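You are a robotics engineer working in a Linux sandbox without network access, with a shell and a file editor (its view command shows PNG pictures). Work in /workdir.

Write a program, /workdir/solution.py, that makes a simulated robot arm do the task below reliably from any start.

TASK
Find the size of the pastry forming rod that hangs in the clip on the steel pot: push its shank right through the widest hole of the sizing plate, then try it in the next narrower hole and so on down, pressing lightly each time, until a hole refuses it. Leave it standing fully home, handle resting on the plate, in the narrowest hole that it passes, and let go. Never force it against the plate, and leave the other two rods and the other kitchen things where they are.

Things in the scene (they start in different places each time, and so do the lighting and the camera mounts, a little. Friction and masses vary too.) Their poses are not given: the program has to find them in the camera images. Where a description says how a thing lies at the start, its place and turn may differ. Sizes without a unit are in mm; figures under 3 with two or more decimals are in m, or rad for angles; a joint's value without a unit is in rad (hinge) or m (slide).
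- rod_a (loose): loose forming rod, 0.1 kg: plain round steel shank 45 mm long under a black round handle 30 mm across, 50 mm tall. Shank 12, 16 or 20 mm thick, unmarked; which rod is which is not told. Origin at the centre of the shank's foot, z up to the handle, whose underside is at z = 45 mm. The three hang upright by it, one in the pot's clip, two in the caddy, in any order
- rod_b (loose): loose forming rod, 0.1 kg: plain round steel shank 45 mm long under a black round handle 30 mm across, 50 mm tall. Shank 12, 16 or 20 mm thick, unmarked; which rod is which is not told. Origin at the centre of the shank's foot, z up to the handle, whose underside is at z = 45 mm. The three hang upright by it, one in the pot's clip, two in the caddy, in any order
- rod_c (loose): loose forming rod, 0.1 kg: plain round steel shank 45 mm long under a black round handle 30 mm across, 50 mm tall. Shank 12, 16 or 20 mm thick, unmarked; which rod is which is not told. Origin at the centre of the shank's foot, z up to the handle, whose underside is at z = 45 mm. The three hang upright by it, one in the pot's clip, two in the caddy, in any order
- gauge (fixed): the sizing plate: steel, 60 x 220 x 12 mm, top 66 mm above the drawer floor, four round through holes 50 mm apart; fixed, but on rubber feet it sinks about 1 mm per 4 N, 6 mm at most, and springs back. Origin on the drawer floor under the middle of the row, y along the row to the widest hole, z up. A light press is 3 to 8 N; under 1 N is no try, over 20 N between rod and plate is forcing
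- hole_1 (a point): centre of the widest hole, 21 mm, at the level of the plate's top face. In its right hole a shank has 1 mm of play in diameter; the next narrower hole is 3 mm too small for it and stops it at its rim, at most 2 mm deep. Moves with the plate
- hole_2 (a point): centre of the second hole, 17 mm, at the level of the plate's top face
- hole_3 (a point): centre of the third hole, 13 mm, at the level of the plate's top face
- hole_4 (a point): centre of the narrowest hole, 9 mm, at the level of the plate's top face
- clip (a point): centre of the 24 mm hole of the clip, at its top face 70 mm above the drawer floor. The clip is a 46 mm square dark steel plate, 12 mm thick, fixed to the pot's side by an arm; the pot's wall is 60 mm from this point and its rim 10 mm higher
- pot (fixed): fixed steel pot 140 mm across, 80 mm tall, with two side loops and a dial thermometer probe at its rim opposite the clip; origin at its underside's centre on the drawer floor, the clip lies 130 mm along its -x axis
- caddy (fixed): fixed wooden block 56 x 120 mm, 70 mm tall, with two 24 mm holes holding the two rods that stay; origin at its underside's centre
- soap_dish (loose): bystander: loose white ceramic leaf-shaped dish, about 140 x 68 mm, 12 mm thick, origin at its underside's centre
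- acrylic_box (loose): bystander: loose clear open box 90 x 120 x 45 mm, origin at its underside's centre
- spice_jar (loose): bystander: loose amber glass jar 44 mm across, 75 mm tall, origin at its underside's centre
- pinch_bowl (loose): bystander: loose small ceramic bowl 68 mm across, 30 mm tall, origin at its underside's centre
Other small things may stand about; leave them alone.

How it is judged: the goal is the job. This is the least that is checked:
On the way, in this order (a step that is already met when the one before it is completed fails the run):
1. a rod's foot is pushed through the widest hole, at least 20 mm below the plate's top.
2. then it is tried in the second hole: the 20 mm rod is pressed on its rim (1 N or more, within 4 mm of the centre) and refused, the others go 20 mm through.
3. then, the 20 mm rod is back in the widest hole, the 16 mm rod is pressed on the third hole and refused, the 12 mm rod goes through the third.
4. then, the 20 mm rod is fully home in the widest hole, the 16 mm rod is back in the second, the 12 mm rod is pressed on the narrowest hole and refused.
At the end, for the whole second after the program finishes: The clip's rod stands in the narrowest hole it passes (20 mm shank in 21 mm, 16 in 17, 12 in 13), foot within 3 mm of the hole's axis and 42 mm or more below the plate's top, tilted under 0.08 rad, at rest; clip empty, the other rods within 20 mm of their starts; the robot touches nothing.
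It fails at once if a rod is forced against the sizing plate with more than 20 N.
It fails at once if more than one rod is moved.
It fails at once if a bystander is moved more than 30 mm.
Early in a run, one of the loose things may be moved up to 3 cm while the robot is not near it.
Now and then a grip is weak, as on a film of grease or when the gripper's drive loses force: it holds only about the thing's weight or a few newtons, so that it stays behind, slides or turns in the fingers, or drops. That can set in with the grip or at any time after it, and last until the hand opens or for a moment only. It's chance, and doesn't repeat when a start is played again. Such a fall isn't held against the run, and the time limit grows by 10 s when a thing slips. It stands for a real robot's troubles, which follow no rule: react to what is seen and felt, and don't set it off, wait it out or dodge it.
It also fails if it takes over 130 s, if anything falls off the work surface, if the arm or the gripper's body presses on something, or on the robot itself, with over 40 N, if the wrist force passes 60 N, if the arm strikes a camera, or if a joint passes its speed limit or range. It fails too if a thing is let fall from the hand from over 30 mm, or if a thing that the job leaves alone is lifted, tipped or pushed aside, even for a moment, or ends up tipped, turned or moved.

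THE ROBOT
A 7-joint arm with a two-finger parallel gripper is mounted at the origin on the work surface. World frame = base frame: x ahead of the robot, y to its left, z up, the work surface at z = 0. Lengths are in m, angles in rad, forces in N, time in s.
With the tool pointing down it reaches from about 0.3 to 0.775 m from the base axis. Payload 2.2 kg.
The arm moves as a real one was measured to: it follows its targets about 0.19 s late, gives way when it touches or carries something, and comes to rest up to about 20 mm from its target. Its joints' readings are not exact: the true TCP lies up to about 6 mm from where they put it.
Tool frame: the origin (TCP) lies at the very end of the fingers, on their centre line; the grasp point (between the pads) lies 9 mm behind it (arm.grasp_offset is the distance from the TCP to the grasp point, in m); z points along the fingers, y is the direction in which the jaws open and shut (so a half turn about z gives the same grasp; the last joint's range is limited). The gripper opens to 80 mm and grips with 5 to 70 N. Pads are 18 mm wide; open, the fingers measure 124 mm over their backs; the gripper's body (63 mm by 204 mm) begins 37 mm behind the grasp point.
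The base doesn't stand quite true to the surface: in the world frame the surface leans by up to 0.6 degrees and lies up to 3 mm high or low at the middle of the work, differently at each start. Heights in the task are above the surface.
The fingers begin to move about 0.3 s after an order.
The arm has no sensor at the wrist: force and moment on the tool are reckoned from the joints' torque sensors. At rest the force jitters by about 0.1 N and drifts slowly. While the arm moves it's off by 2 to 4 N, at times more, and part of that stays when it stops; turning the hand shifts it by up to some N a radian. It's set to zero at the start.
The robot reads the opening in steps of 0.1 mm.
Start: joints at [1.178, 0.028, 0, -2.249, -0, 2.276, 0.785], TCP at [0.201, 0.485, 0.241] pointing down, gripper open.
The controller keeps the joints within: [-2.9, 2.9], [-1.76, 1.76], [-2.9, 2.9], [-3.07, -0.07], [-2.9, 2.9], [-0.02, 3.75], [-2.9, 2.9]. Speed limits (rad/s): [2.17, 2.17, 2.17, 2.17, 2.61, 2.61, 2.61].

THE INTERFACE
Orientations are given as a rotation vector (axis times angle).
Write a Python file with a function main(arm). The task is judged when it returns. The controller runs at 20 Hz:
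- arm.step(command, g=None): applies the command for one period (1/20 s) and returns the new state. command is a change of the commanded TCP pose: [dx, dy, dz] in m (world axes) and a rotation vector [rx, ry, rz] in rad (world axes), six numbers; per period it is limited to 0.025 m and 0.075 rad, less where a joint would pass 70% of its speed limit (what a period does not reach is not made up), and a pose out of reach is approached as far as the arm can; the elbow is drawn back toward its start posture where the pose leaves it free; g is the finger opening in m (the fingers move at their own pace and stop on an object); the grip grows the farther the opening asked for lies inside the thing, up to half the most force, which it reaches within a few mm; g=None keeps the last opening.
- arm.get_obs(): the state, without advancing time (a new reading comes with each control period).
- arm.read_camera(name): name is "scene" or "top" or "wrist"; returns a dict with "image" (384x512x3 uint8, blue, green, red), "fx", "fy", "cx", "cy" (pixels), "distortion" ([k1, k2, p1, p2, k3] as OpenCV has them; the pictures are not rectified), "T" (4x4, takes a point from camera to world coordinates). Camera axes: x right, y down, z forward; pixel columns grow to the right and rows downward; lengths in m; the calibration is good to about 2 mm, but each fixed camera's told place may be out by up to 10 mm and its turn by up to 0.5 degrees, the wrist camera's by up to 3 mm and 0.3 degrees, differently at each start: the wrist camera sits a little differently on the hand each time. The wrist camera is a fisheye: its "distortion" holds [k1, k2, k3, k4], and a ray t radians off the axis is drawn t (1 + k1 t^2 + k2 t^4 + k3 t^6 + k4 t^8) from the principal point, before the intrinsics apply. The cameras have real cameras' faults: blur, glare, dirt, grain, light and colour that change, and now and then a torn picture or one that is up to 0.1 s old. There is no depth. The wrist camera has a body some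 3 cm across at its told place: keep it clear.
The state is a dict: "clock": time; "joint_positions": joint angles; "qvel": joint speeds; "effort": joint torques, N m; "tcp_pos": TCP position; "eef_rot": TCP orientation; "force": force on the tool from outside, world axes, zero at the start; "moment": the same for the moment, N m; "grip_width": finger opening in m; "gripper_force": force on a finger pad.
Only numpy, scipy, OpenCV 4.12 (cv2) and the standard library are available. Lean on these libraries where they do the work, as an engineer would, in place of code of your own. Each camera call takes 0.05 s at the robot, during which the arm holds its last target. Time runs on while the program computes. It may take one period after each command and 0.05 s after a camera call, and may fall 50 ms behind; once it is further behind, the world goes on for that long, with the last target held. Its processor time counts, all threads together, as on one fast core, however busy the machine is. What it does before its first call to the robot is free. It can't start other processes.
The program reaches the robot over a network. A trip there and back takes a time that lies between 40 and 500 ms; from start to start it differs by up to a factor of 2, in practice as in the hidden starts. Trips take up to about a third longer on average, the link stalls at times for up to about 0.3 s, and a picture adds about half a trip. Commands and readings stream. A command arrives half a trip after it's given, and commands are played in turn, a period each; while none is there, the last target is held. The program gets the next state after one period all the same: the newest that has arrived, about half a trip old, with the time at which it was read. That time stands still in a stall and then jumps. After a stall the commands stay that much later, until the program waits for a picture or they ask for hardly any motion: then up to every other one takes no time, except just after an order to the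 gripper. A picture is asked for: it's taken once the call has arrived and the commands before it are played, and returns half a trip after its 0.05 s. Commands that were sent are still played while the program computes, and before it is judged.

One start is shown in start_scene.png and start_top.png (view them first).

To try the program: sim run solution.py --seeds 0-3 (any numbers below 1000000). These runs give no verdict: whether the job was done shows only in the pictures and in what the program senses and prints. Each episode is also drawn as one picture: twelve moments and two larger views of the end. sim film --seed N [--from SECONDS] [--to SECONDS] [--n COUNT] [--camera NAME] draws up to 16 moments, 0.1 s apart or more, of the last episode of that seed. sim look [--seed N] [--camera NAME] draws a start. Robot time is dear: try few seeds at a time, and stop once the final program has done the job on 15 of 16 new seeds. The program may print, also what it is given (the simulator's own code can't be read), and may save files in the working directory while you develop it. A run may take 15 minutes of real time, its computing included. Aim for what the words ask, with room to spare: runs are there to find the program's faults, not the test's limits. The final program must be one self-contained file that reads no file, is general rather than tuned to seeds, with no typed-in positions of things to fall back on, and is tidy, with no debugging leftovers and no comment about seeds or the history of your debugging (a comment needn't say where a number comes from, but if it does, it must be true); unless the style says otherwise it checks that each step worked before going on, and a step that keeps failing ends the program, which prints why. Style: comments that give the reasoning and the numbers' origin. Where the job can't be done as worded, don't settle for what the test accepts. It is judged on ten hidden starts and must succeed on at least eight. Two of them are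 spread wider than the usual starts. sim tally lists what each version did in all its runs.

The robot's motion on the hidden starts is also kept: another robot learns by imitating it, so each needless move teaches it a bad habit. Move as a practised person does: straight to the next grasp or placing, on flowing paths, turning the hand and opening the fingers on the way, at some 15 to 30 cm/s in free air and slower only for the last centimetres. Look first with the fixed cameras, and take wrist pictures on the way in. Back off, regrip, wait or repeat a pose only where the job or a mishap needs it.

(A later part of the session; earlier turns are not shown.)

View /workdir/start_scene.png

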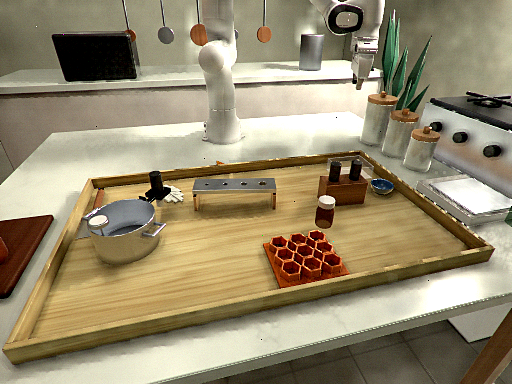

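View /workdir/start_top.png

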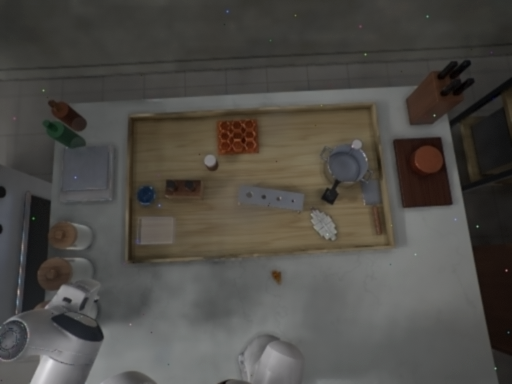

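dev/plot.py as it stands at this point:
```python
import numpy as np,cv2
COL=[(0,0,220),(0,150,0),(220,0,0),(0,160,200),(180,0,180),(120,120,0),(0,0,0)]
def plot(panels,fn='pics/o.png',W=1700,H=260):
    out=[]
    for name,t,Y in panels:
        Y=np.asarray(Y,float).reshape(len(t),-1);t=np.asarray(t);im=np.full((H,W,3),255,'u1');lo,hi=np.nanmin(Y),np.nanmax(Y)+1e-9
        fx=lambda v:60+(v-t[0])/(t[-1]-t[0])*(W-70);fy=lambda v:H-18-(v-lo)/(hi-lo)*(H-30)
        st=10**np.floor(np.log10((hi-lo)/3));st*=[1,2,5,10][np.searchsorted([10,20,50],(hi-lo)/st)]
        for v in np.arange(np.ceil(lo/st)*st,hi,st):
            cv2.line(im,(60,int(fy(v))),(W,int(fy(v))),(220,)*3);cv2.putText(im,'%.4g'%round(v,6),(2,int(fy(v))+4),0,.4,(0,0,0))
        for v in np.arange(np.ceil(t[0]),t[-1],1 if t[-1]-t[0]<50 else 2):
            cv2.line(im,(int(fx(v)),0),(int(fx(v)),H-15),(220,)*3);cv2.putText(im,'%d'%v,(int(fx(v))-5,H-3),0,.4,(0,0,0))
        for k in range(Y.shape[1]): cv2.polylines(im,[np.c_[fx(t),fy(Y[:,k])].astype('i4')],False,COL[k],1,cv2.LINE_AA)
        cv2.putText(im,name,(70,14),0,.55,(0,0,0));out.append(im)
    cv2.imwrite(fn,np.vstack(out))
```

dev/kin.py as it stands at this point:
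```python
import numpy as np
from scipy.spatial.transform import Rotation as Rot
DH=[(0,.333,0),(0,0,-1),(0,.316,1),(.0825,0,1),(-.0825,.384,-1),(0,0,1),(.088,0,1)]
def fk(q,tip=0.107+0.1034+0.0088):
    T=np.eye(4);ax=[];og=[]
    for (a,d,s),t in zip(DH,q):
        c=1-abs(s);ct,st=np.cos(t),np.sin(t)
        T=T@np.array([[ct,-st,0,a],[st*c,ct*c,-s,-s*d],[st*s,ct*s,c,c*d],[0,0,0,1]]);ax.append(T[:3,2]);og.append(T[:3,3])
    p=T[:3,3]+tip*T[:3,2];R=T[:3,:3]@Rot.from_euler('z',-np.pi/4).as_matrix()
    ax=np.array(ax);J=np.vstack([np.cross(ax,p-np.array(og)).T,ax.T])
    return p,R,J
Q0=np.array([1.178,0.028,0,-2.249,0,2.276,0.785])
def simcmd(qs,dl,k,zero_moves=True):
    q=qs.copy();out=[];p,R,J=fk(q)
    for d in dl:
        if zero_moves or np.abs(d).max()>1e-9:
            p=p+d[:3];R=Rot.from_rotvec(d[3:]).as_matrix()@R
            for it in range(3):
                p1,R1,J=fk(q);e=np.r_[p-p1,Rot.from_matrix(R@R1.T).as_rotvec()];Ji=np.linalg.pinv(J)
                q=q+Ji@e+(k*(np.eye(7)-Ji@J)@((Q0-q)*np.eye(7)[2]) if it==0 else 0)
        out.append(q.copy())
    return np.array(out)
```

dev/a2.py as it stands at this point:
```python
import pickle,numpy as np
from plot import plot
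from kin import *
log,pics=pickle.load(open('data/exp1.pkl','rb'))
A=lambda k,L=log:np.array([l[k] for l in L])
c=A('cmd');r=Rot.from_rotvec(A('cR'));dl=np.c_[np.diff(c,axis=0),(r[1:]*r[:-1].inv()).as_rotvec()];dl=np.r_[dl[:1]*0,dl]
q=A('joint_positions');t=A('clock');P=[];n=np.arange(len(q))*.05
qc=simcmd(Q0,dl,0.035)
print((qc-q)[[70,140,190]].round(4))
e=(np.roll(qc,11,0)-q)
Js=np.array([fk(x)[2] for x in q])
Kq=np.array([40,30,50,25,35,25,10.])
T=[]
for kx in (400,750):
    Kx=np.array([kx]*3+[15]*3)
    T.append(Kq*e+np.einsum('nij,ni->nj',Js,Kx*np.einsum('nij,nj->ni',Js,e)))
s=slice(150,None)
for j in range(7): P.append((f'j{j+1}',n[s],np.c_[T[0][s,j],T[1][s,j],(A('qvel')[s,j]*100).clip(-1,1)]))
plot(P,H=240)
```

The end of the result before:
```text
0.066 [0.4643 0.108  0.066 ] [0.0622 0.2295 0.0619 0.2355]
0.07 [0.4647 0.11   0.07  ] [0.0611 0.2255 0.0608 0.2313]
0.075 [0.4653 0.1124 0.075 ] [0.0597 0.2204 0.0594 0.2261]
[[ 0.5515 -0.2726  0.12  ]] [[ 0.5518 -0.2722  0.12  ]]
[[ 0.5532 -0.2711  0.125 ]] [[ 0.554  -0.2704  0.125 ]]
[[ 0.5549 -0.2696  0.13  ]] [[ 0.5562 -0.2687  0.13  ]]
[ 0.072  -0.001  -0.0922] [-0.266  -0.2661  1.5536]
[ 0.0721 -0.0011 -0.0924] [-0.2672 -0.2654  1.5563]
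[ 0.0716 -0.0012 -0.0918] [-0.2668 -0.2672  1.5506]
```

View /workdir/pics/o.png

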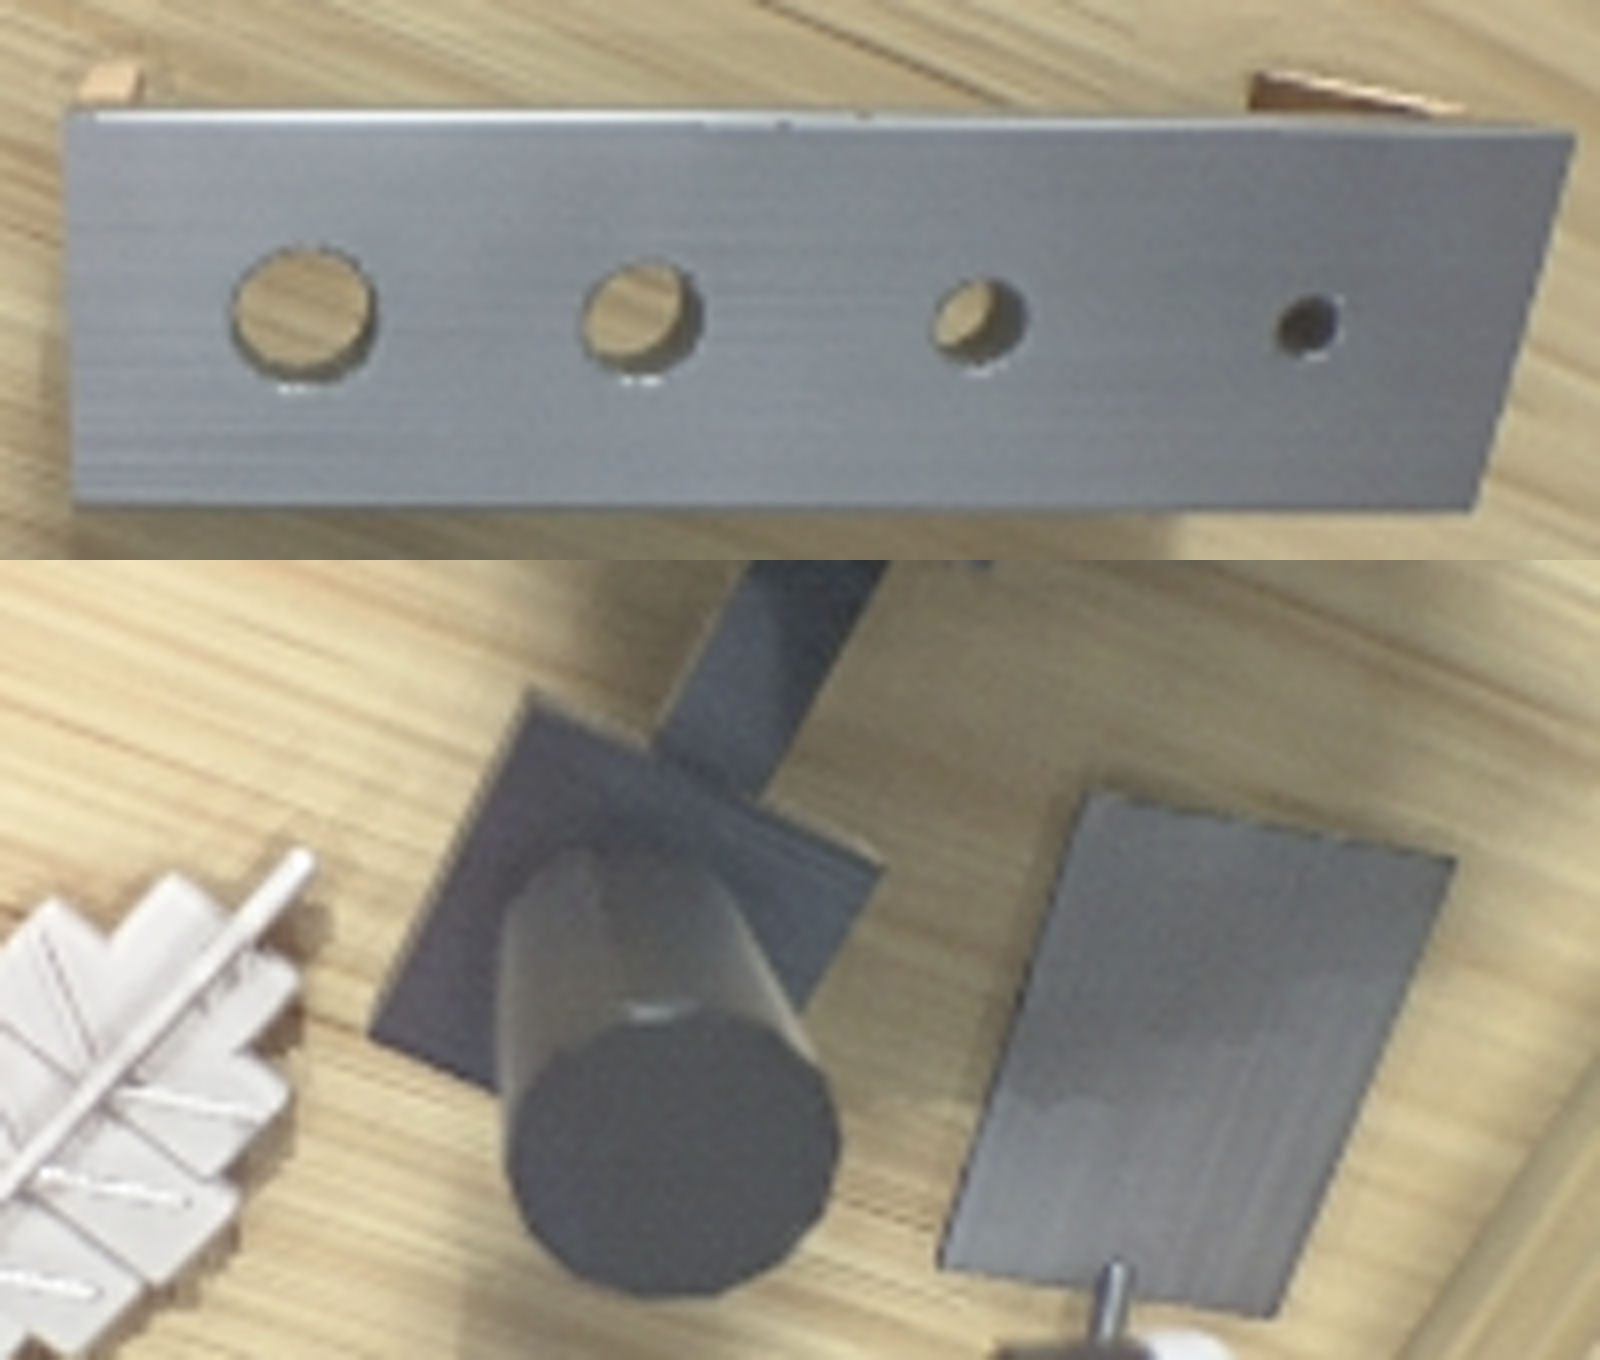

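```bash
cd /workdir; cat > dev/a2.py <<'E'
import pickle,numpy as np
from plot import plot
from kin import *
from scipy.optimize import least_squares
from scipy.ndimage import uniform_filter1d as uf
np.set_printoptions(precision=3,suppress=True,linewidth=150)
log,pics=pickle.load(open('data/exp1.pkl','rb'))
A=lambda k,L=log:np.array([l[k] for l in L])
c=A('cmd');r=Rot.from_rotvec(A('cR'));dl=np.c_[np.diff(c,axis=0),(r[1:]*r[:-1].inv()).as_rotvec()];dl=np.r_[dl[:1]*0,dl]
q=A('joint_positions');t=A('clock');n=np.arange(len(q))*.05
Js=np.array([fk(x)[2] for x in q]);v=uf(A('qvel'),5,axis=0)
Kq=np.array([40,30,50,25,35,25,10.])
mv=(abs(v)>0.0025)&(np.arange(len(q))>205)[:,None]
for k in (0.036,0.038,0.04,0.042,.045):
  qc=simcmd(Q0,dl,k)
  for lag in (10,11):
    e=np.roll(qc,lag,0)-q
    def tau(x):
        Kx=np.array([x[0]]*3+[x[1]]*3);return Kq*e+np.einsum('nij,ni->nj',Js,Kx*np.einsum('nij,nj->ni',Js,e))
    def res(x):
        T=tau(x);o=[]
        for j in range(7):
            for s in(1,-1):
                m=mv[:,j]&(v[:,j]*s>0)
                if m.sum()>3:o.append(T[m,j]-T[m,j].mean())
        return np.concatenate(o)
    s=least_squares(res,[400,15],x_scale=[100,5]);T=tau([400,15])
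    print(k,lag,s.x,np.sqrt(np.mean(s.fun**2)).round(3),np.sqrt(np.mean(res([400,15])**2)).round(3),[[round(float(T[mv[:,j]&(v[:,j]*s>0),j].mean()),2) if (mv[:,j]&(v[:,j]*s>0)).any() else None for s in(1,-1)] for j in range(7)])
print(log[0]['joint_positions']-Q0)
E
python3 dev/a2.py
```

```text
0.036 10 [-102.2      7.803] 0.206 0.292 [[None, -1.38], [-0.5, -3.13], [0.43, None], [2.06, -0.27], [None, -0.77], [0.64, None], [0.55, None]]
0.036 11 [-109.474    7.895] 0.217 0.29 [[None, -1.33], [-0.54, -3.09], [0.4, None], [2.02, -0.22], [None, -0.75], [0.64, None], [0.54, None]]
0.038 10 [29.87   9.432] 0.141 0.207 [[None, -1.52], [-0.5, -3.13], [0.62, None], [2.06, -0.28], [None, -0.88], [0.64, None], [0.56, None]]
0.038 11 [30.913  9.404] 0.149 0.203 [[None, -1.48], [-0.54, -3.09], [0.59, None], [2.02, -0.23], [None, -0.87], [0.64, None], [0.56, None]]
0.04 10 [145.745  10.859] 0.084 0.133 [[None, -1.64], [-0.5, -3.13], [0.78, None], [2.05, -0.28], [None, -0.98], [0.64, None], [0.57, None]]
0.04 11 [154.187  10.731] 0.089 0.128 [[None, -1.6], [-0.53, -3.09], [0.75, None], [2.01, -0.23], [None, -0.97], [0.64, None], [0.57, None]]
0.042 10 [247.497  12.1  ] 0.043 0.075 [[None, -1.75], [-0.49, -3.13], [0.91, None], [2.05, -0.29], [None, -1.07], [0.64, None], [0.58, None]]
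0.042 11 [262.534  11.886] 0.043 0.066 [[None, -1.71], [-0.53, -3.09], [0.89, None], [2.01, -0.24], [None, -1.06], [0.64, None], [0.58, None]]
0.045 10 [377.339  13.647] 0.065 0.066 [[None, -1.88], [-0.49, -3.13], [1.08, None], [2.04, -0.29], [None, -1.18], [0.64, None], [0.59, None]]
0.045 11 [400.927  13.325] 0.059 0.06 [[None, -1.84], [-0.53, -3.09], [1.05, None], [2.0, -0.24], [None, -1.17], [0.64, None], [0.59, None]]
[-0.     0.004  0.     0.     0.     0.     0.   ]
```

```bash
cd /workdir; cat > dev/core.py <<'E'
import itertools
from collections import deque

import cv2
import numpy as np
from scipy.optimize import least_squares
from scipy.spatial.transform import Rotation

DT = 0.05
UP = np.array([0.0, 0.0, 1.0])
HOLE_D = np.array([0.021, 0.017, 0.013, 0.009])
HOLE_AT = np.array([0.075, 0.025, -0.025, -0.075])
PLATE_L, PLATE_W, PLATE_T = 0.220, 0.060, 0.012
HANDLE_R, HANDLE_H, SHANK_H = 0.015, 0.050, 0.045

def unit(a): return np.array([np.cos(a), np.sin(a), 0.0])

class Picture:
    def __init__(self, shot, fisheye):
        self.bgr = shot["image"]; self.T = shot["T"]; self.eye = self.T[:3, 3]
        self.f = np.array([shot["fx"], shot["fy"]]); self.c = np.array([shot["cx"], shot["cy"]])
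        self.k = np.asarray(shot["distortion"]); self.fisheye = fisheye
        self.smooth = cv2.GaussianBlur(self.bgr.astype(np.float32), (0, 0), 0.7)
    def project(self, P):
        p = (P - self.eye) @ self.T[:3, :3]
        r = np.hypot(p[..., 0], p[..., 1]) + 1e-12
        if self.fisheye:
            t = np.arctan2(r, p[..., 2]); s = t * np.polyval([*self.k[::-1], 1], t * t)
        else:
            t = r / np.maximum(p[..., 2], 1e-3); s = t * np.polyval([*self.k[[4, 1, 0]], 1], t * t)
        return p[..., :2] * (s / r)[..., None] * self.f + self.c
    def sample(self, uv, img=None):
        uv = uv.astype(np.float32)
        return cv2.remap(self.smooth if img is None else img, uv[..., 0], uv[..., 1], cv2.INTER_CUBIC, borderMode=cv2.BORDER_REPLICATE)

# ---- kinematics
DH = [(0, .333, 0), (0, 0, -1), (0, .316, 1), (.0825, 0, 1), (-.0825, .384, -1), (0, 0, 1), (.088, 0, 1)]
FLANGE = np.eye(4); FLANGE[:3, :3] = Rotation.from_euler("z", -np.pi / 4).as_matrix(); FLANGE[2, 3] = 0.2192
START_Q = np.array([1.178, 0.028, 0, -2.249, 0, 2.276, 0.785])
KQ = np.array([40., 30, 50, 25, 35, 25, 10]); KX = np.array([400., 400, 400, 15, 15, 15])
FRICTION = np.array([1.4, 1.3, 1.3, 1.15, 1.1, 0.6, 0.55])
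ELBOW = 0.0435
EPS = np.array([6, 6, 6, 8, 15, 15, 20]) * 1e-4

def kinematics(q):
    T = np.eye(4); frames = []
    for (a, d, s), ct, st in zip(DH, np.cos(q), np.sin(q)):
        c = 1 - abs(s)
        T = T @ np.array([[ct, -st, 0, a], [st * c, ct * c, -s, -s * d], [st * s, ct * s, c, c * d], [0, 0, 0, 1]])
        frames.append(T)
    T = T @ FLANGE; frames = np.array(frames); axes = frames[:, :3, 2]
    return T, np.vstack([np.cross(axes, T[:3, 3] - frames[:, :3, 3]).T, axes.T])

def twist(A, B):
    return np.r_[B[:3, 3] - A[:3, 3], Rotation.from_matrix(B[:3, :3] @ A[:3, :3].T).as_rotvec()]

def pose(x):
    T = np.eye(4); c, s = np.cos(x[3]), np.sin(x[3])
    T[:3, :3] = [[c, s, 0], [s, -c, 0], [0, 0, -1]]; T[:3, 3] = x[:3]
    return T

def tool_pose(obs):
    T = np.eye(4); T[:3, :3] = Rotation.from_rotvec(obs["eef_rot"]).as_matrix(); T[:3, 3] = obs["tcp_pos"]
    return T

class Drive:
    def __init__(self):
        self.target = START_Q.copy(); self.q = START_Q.copy(); self.slip = np.zeros(7); self.load = 2.6
    def command(self, goal):
        T, J = kinematics(self.q); Ji = np.linalg.pinv(J)
        dq = Ji @ twist(T, goal)
        null = np.eye(7)[2] - Ji @ J[:, 2]
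        drift = -ELBOW * self.target[2] * null
        null /= np.linalg.norm(null)
        give = np.linalg.inv(np.diag(KQ) + J.T @ (KX[:, None] * J))
        a = null @ drift + np.r_[-0.03, np.linspace(-0.006, 0.006, 121), 0.03]
        def state(a):
            step = dq + np.multiply.outer(a, null)
            slip = np.clip(self.slip + step / EPS, -1, 1)
            return self.q + step, slip, (FRICTION * slip + self.load * J[2]) @ give
        q, _, lead = state(a)
        miss = np.maximum.accumulate((q + lead - self.target - drift) @ null)
        self.q, self.slip, lead = state(np.interp(0, miss, a))
        self.q += Ji @ twist(kinematics(self.q)[0], goal)
        T0, J0 = kinematics(self.target); T1 = kinematics(self.q + lead)[0]
        cmd = twist(T0, T1); J0i = np.linalg.pinv(J0)
        self.target = self.target + J0i @ cmd - ELBOW * self.target[2] * (np.eye(7)[2] - J0i @ J0[:, 2])
        for _ in range(2):
            self.target += J0i @ twist(kinematics(self.target)[0], T1)
        return cmd
E
cat > dev/exp2.py <<'E'
import pickle,sys,time,numpy as np
sys.path.insert(0,'/workdir/dev')
from core import *
def main(arm):
    log=[];pics=[];D=Drive();T=kinematics(START_Q)[0]
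    S=dict(x=np.r_[T[:3,3],np.arctan2(T[1,0],T[0,0])],tag='a')
    def step(x,g=None):
        c=D.command(pose(x));o=arm.step(c,g);S.update(x=x,o=o);log.append(dict(o,c=c,x=x.copy(),qt=D.target.copy(),qm=D.q.copy(),slip=D.slip.copy(),load=D.load,tag=S['tag']))
    def move(x,T,g=None):
        x0=S['x'];n=int(T*20)
        for i in range(1,n+1):
            t=i/n;s=t**3*(10-15*t+6*t*t);step(x0+s*(np.array(x)-x0),g)
    def by(d,T,g=None):move(S['x']+np.r_[d,0],T,g)
    def pic(n='wrist'):
        c=arm.read_camera(n);c['obs']=arm.get_obs();c['i']=len(log);pics.append(c)
    a=1.92;yaw=a-np.pi/2;h1=np.array([.4655,.1125])+.075*unit(a)[:2]
    move([.554,-.27,.165,yaw],3.2,0.06);by([0,0,0],.3);pic()
    move([.554,-.27,.103,yaw],1.0);by([0,0,0],.4);pic();by([0,0,0],1.0,0.02);D.load+=1;pic()
    by([0,0,.07],1);pic()
    move([*h1,.17,yaw],2.2);move([*h1,.16,yaw],.5);by([0,0,0],.4);pic()
    S['tag']='b'
    for k in range(3):
        by([0,0,.02],.7);by(-.05*unit(a),.8);by([0,0,-.02],.8);by([0,0,0],.4);pic()
    for d in ([1,0,0],[0,1,0],[0,0,1]):
        d=np.array(d)*1e-3
        for m in (2,-4,1,1):by(d*m,.4);by([0,0,0],.6)
    by([0,0,0],.5)
    pickle.dump((log,pics),open('/workdir/data/exp2.pkl','wb'))
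E
sim run dev/exp2.py --seeds 1; cat > dev/a4.py <<'E'
import pickle,numpy as np,cv2
from plot import plot
from core import *
log,pics=pickle.load(open('data/exp2.pkl','rb'))
A=lambda k,L=log:np.array([l[k] for l in L])
t=A('clock');x=A('x');p=A('tcp_pos');q=A('joint_positions');n=np.arange(len(t))*.05
xi=np.c_[[np.interp(t-.53,t+np.arange(len(t))*1e-6,x[:,k]) for k in range(3)]].T
qt=np.roll(A('qt'),10,0);Js=np.array([kinematics(v)[1] for v in q]);e=qt-q
tau=KQ*e+np.einsum('nij,ni->nj',Js,KX*np.einsum('nij,nj->ni',Js,e))-A('load')[:,None]*Js[:,2]
b=A('tag')=='b';m=n>n[-1]-13
rot=np.array([twist(pose(l['x']),tool_pose(l))[3:] for l in log])
plot([('err',n,((p-np.roll(x[:,:3],10,0))*1e3).clip(-5,5)),('small',n[m],np.c_[x[m,:3]-x[-1,:3],p[m]-x[-1,:3]]*1e3),('rot',n,rot.clip(-.02,.02)),('tau 1357',n,tau[:,[0,2,4,6]].clip(-3,3)),('tau246',n,tau[:,[1,3,5]].clip(-3,3)),('F',n,A('force')),('g',n,np.c_[A('grip_width')*1e3,A('gripper_force')])],H=260)
z=lambda im:cv2.resize(im[100:330,100:420],None,fx=2,fy=2,interpolation=cv2.INTER_CUBIC)
ims=[z(c['image']) for c in pics]+[z(pics[0]['image'])*0]
cv2.imwrite('pics/o2.png',np.vstack([np.hstack(ims[k:k+3]) for k in (0,3,6)]))
E
python3 dev/a4.py
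```

View /workdir/pics/o.png

View /workdir/pics/o2.png

```text
seed 1: ran (36.75 s)
  peaks (forces smoothed over 0.04 s; joint_speed as a share of its limit): {'wrist_N': 1.86, 'joint_speed': 0.38}
seed 1 drawn, picture: /workdir/pics/film_26_1.png
1 run
```

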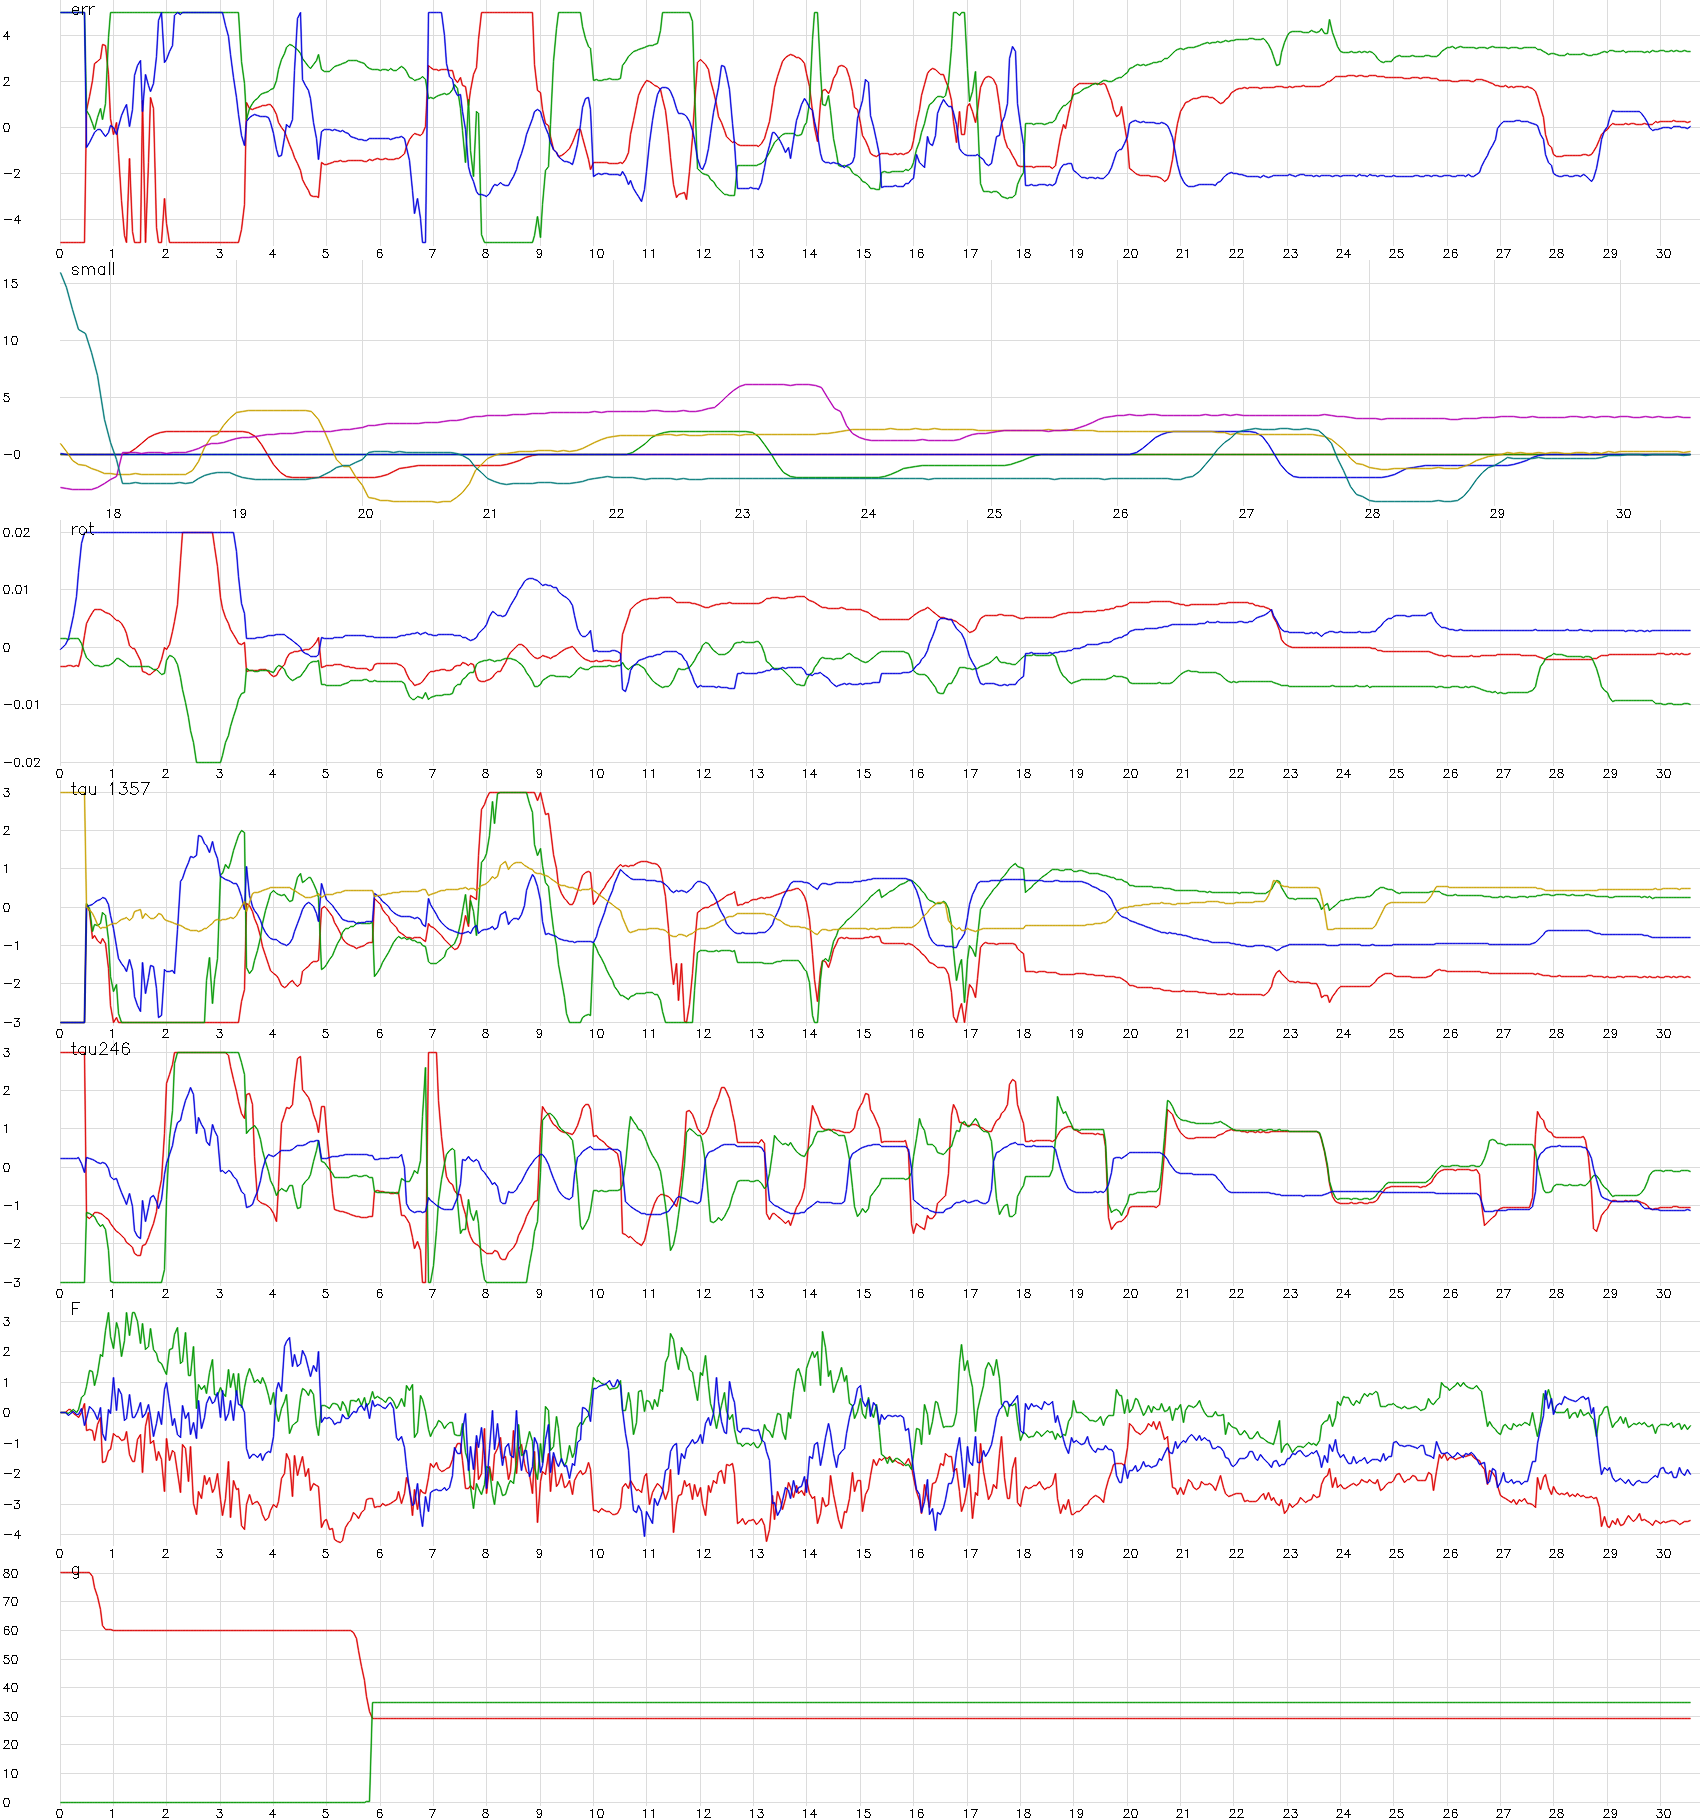

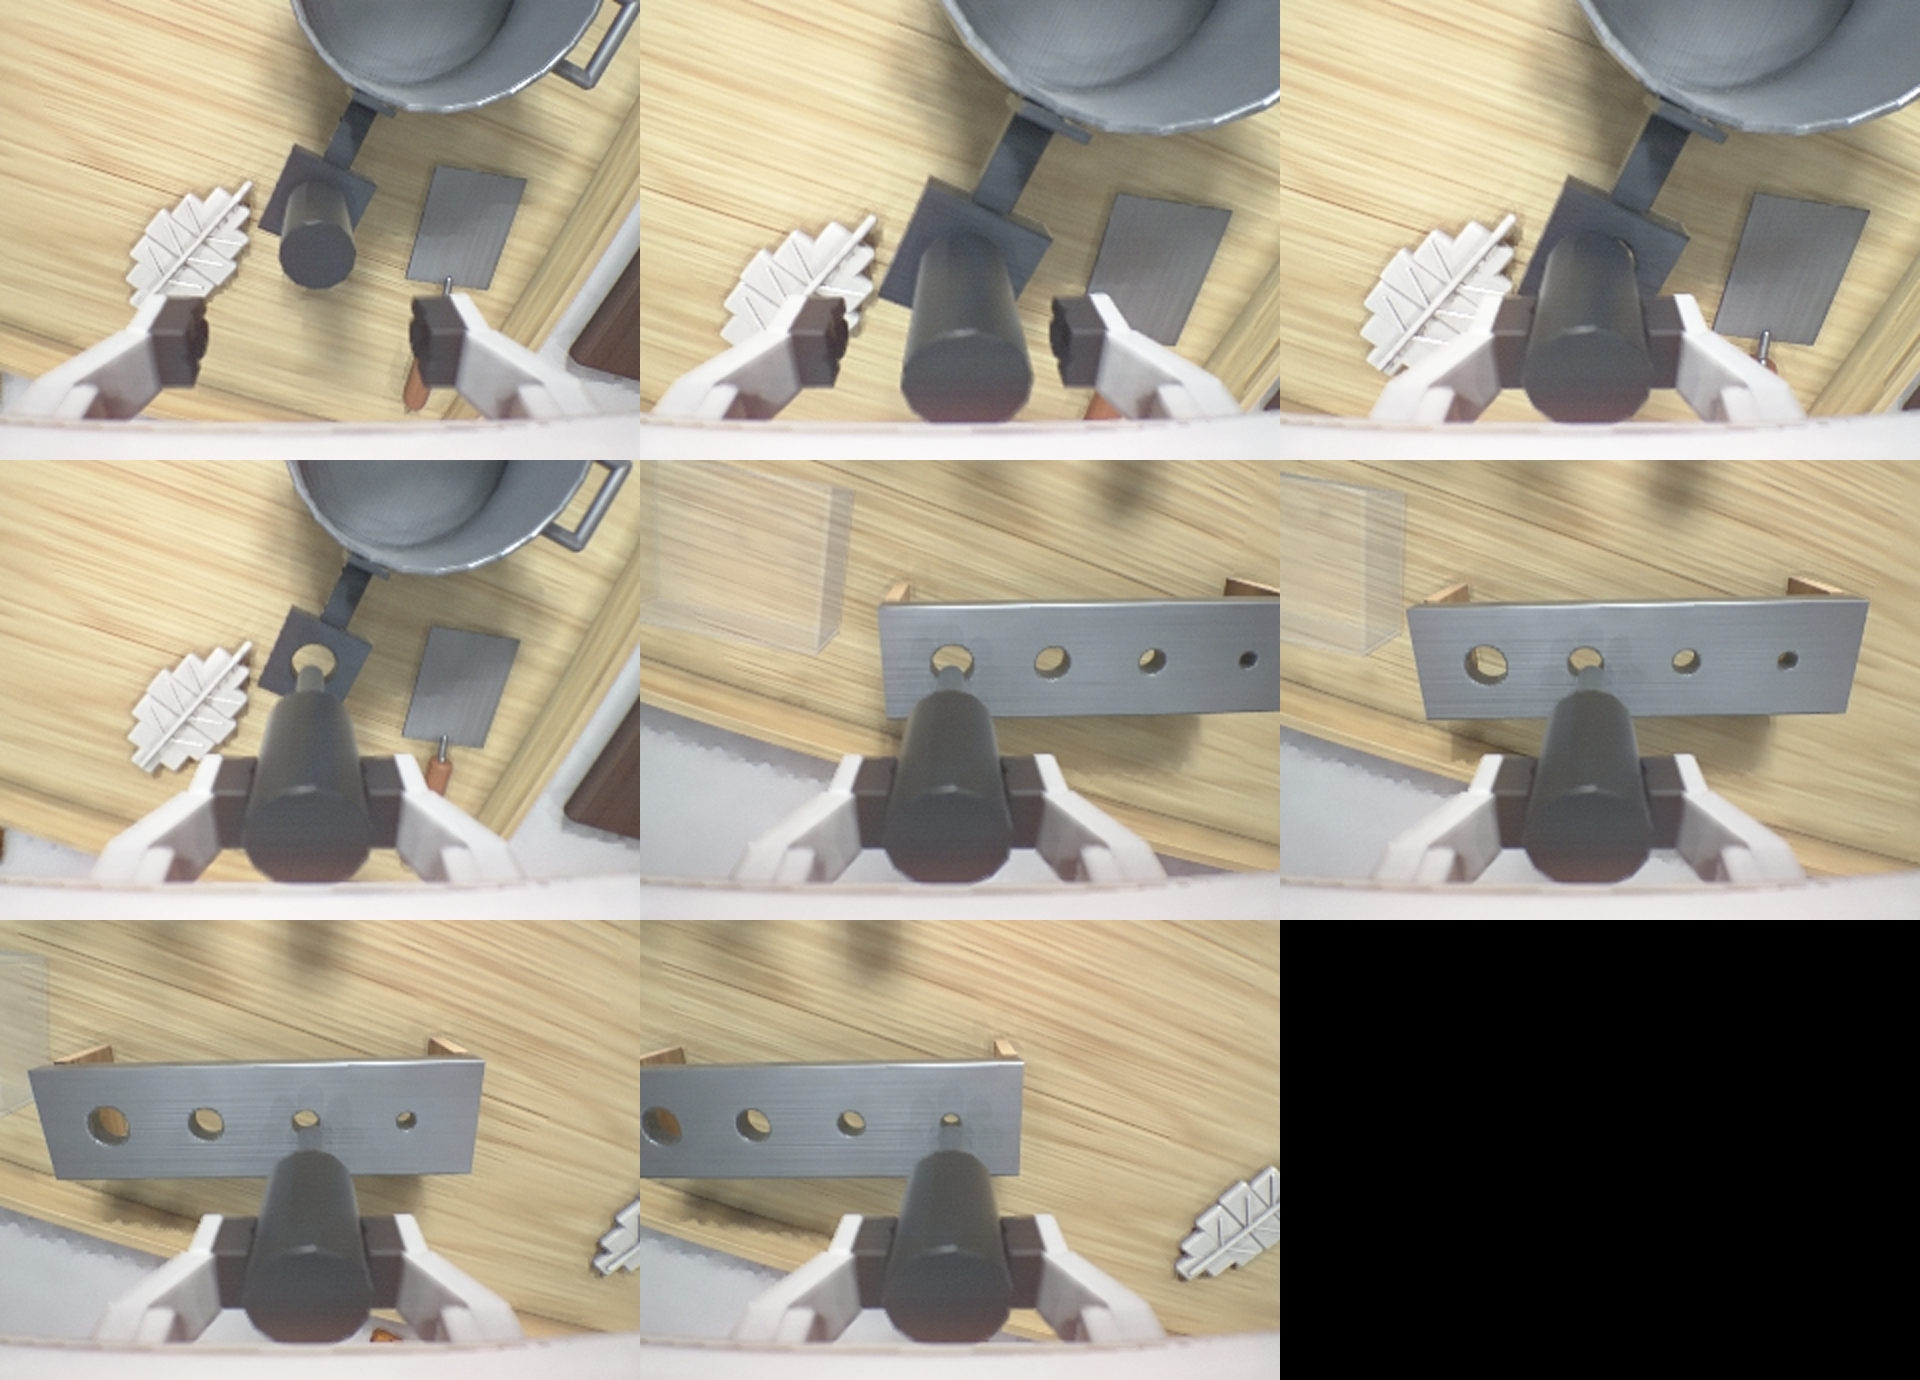

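```bash
cd /workdir; cat > dev/a5.py <<'E'
import pickle,numpy as np,cv2
from plot import plot
from core import *
log,pics=pickle.load(open('data/exp2.pkl','rb'))
A=lambda k,L=log:np.array([l[k] for l in L])
t=A('clock');q=A('joint_positions');n=np.arange(len(t))*.05
print([c['i'] for c in pics]); i0=pics[-1]['i']
off=t-n
Js=np.array([kinematics(v)[1] for v in q]);QT=A('qt');o=np.median(off[i0:])
qt=np.array([np.interp(t-o-0.47,n,QT[:,j]) for j in range(7)]).T;e=qt-q
tau=KQ*e+np.einsum('nij,ni->nj',Js,KX*np.einsum('nij,nj->ni',Js,e))-A('load')[:,None]*Js[:,2]
s=slice(i0+5,None)
plot([('off',n,off-np.maximum.accumulate(off))]+[(f'j{j+1} tau, v, model slip',n[s],np.c_[tau[s,j],(A('qvel')[s,j]*50).clip(-1,1),np.roll(A('slip'),10,0)[s,j]*FRICTION[j]]) for j in range(7)],H=230)
E
python3 dev/a5.py
```

View /workdir/pics/o.png

```text
[70, 98, 118, 138, 200, 254, 308, 362]
```

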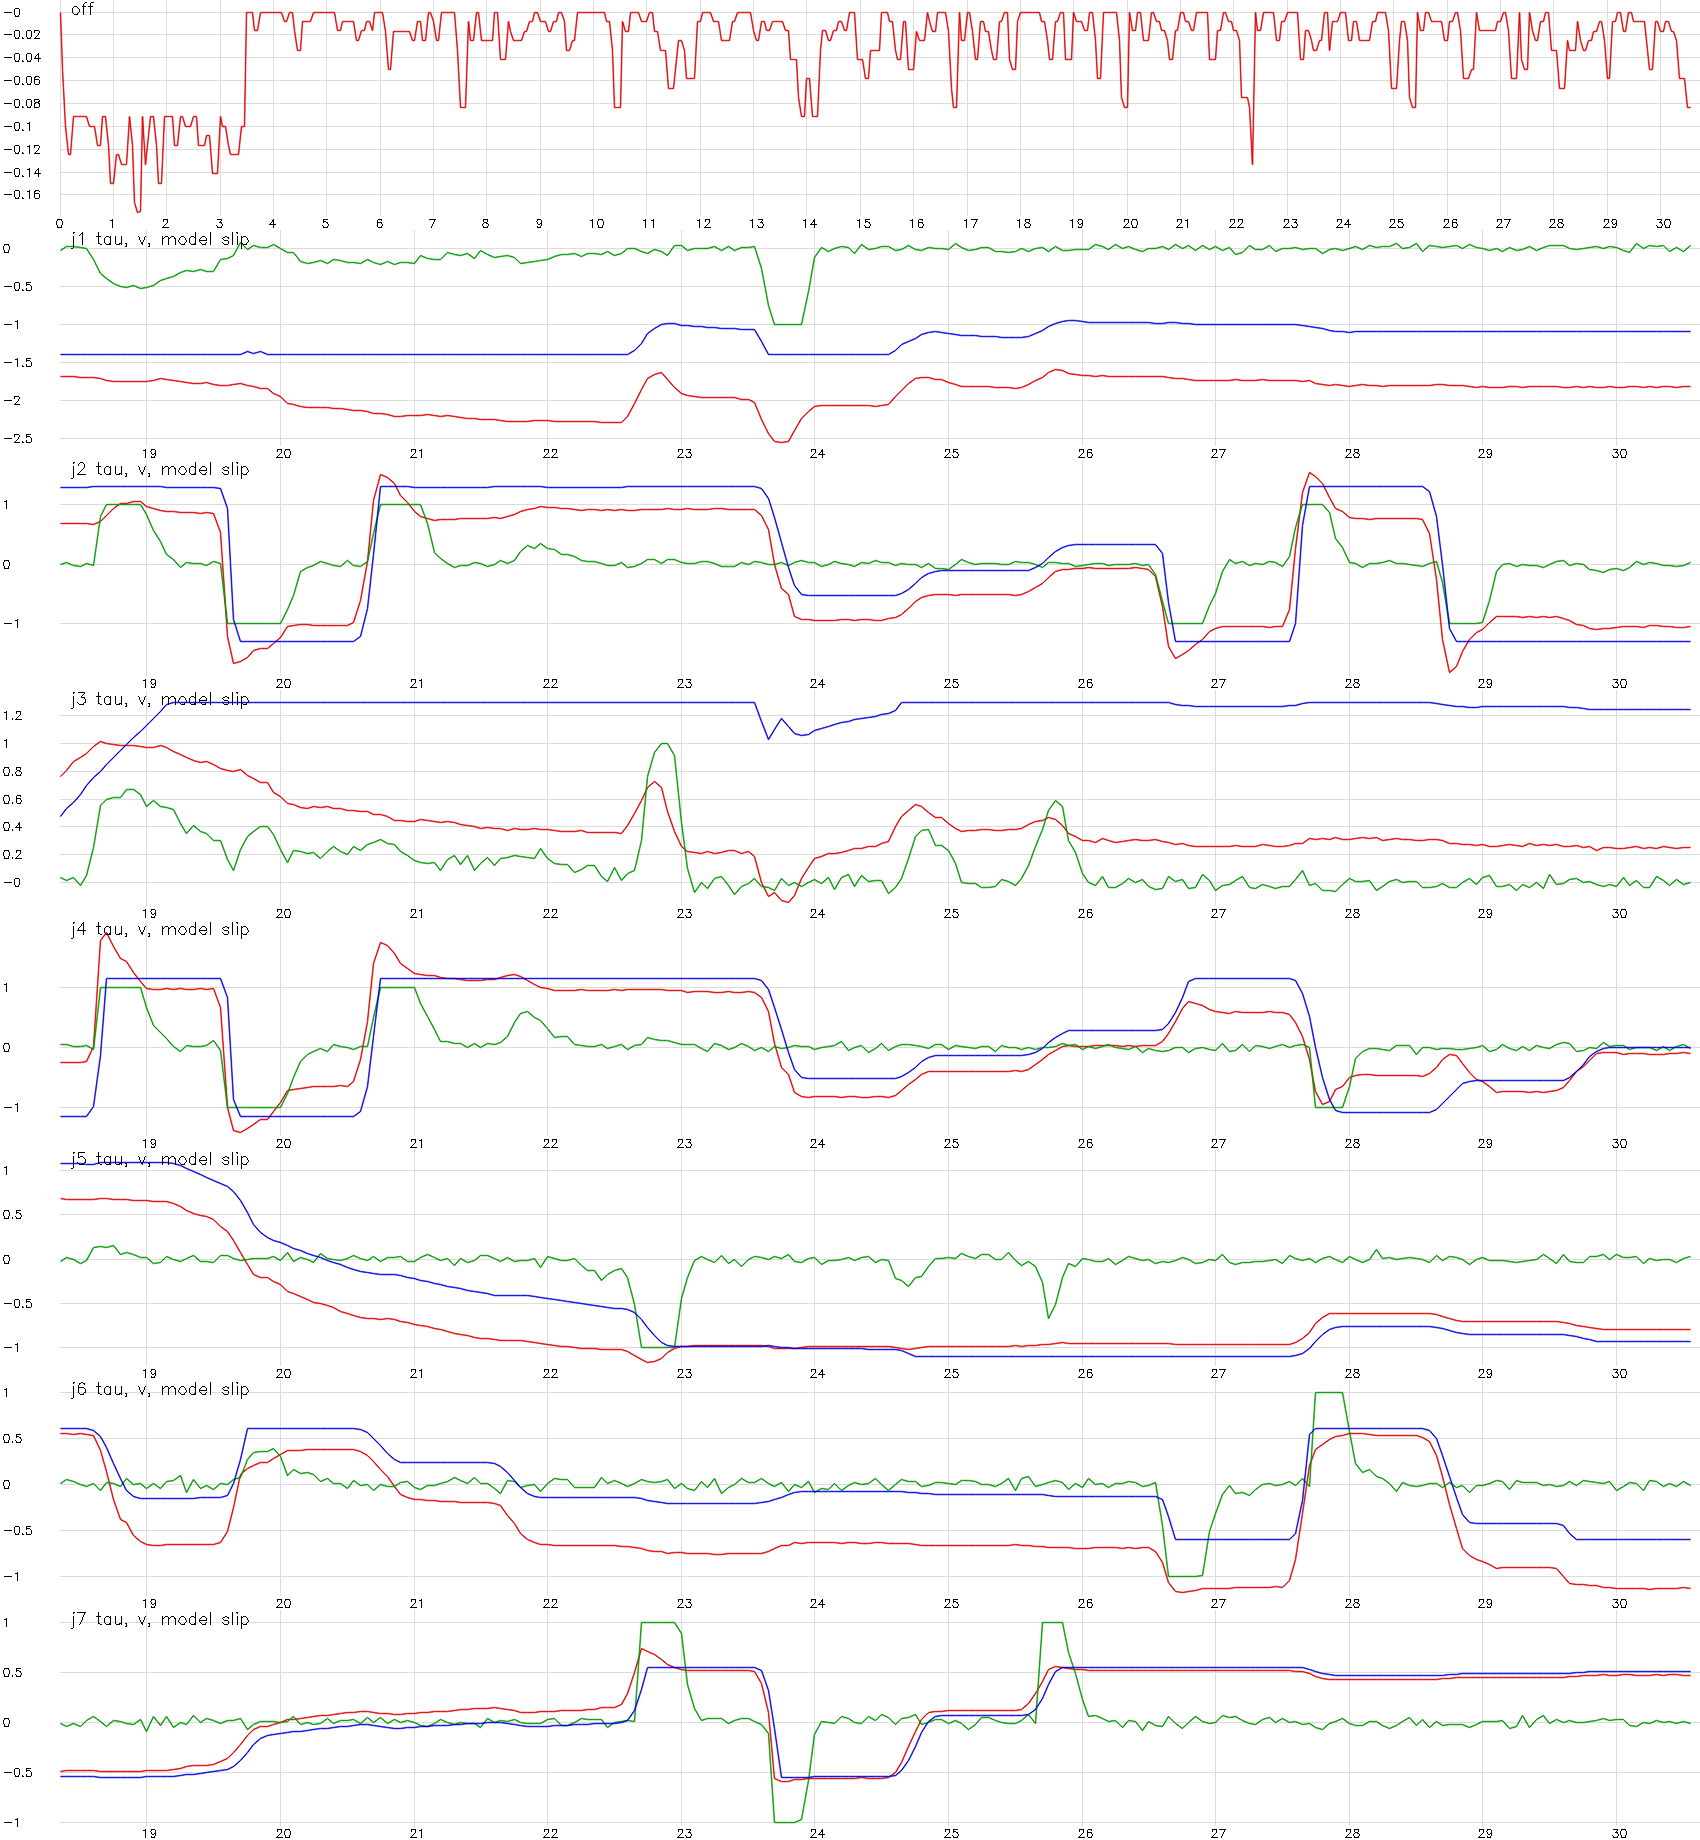

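```bash
cd /workdir; cat > dev/fit.py <<'E'
import pickle,numpy as np,sys
from kin import *
from scipy.optimize import least_squares
from scipy.ndimage import uniform_filter1d as uf, maximum_filter1d as mf
np.set_printoptions(precision=3,suppress=True,linewidth=170)
def load(fn):
    log,pics=pickle.load(open(fn,'rb'))[:2];A=lambda k:np.array([l[k] for l in log])
    if 'c' in log[0]: dl=A('c')
    else:
        c=A('cmd');r=Rot.from_rotvec(A('cR'));dl=np.c_[np.diff(c,axis=0),(r[1:]*r[:-1].inv()).as_rotvec()];dl=np.r_[dl[:1]*0,dl]
    q=A('joint_positions');t=A('clock');n=np.arange(len(t))*.05;off=t-n
    br=[0]+list(np.where(np.diff(t)>0.38)[0]+1)+[len(t)];o=off.copy();ok=np.ones(len(t),bool)
    for a,b in zip(br,br[1:]):o[a:b]=np.percentile(off[a:b],80);ok[a:a+14]=False
    v=uf(A('qvel'),3,axis=0);ok&=mf(abs(v).max(1),7)<0.12
    ks=(0.035,0.045,0.055);QC=[simcmd(Q0,dl,k) for k in ks]
    return dict(q=q,tt=t-o,n=n,v=v,ok=ok,QC=QC,J=np.array([fk(x)[2] for x in q]),Z=np.array([fk(x)[1][:,2] for x in q]),held=(A('gripper_force')>5)*1.0)
D=[load(f) for f in sys.argv[1:]]
Kq=np.array([40,30,50,25,35,25,10.])
def resid(x,out=False):
    kx,kr,back,k,damp=x[:5];R=[];O=[]
    for i,d in enumerate(D):
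        u=(k-.045)/.01;QC=d['QC'];qc=QC[1]+u*(QC[2]-QC[0])/2+u*u*(QC[2]+QC[0]-2*QC[1])/2
        e=np.array([np.interp(d['tt']-x[5+i],d['n'],qc[:,j]) for j in range(7)]).T-d['q']
        J=d['J'].copy();J[:,:3]+=np.cross(J[:,3:].transpose(0,2,1),-back*d['Z'][:,None]).transpose(0,2,1)
        Kx=np.array([kx]*3+[kr]*3);T=Kq*e+np.einsum('nij,ni->nj',J,Kx*np.einsum('nij,nj->ni',J,e))-(x[-1]+d['held'])[:,None]*J[:,2]
        o=[]
        for j in range(7):
            for s in(1,-1):
                m=d['ok']&(d['v'][:,j]*s>.003)
                if m.sum()>2:
                    r=T[m,j]-damp*Kq[j]*d['v'][m,j];R.append(r-r.mean());o.append(r.mean())
                else:o.append(np.nan)
        O.append(o)
    return np.array(O) if out else np.concatenate(R)
x0=np.r_[400,15,0.1,.045,0,[.5]*len(D),2.6]
s=least_squares(resid,x0,x_scale=np.r_[100,5,.05,.01,.05,[.05]*len(D),1],loss='soft_l1',f_scale=.05)
print(s.x,np.median(abs(s.fun)),s.fun.std(),len(s.fun));O=resid(s.x,True);print('f',(O[:,::2]-O[:,1::2])/2);print('b',(O[:,::2]+O[:,1::2])/2);print(O)
E
python3 dev/fit.py data/exp1.pkl data/exp2.pkl
```

```text
[193.06    6.309   0.077   0.043   0.25    0.504   0.42    4.546] 0.0446897505735544 0.1743555593557971 1489
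f [[  nan 0.74  0.291 0.666   nan   nan   nan]
 [1.132 0.734 1.324 0.71  0.709 0.537 0.356]]
b [[   nan  1.737  1.013 -1.512    nan    nan    nan]
 [-0.317  1.744 -0.512 -1.408  0.007 -0.732 -0.019]]
[[   nan -1.252  2.477  0.997  1.304  0.723 -0.847 -2.178    nan -1.016 -0.12     nan  0.439    nan]
 [ 0.814 -1.449  2.478  1.01   0.812 -1.836 -0.698 -2.119  0.717 -0.702 -0.195 -1.269  0.337 -0.375]]
```

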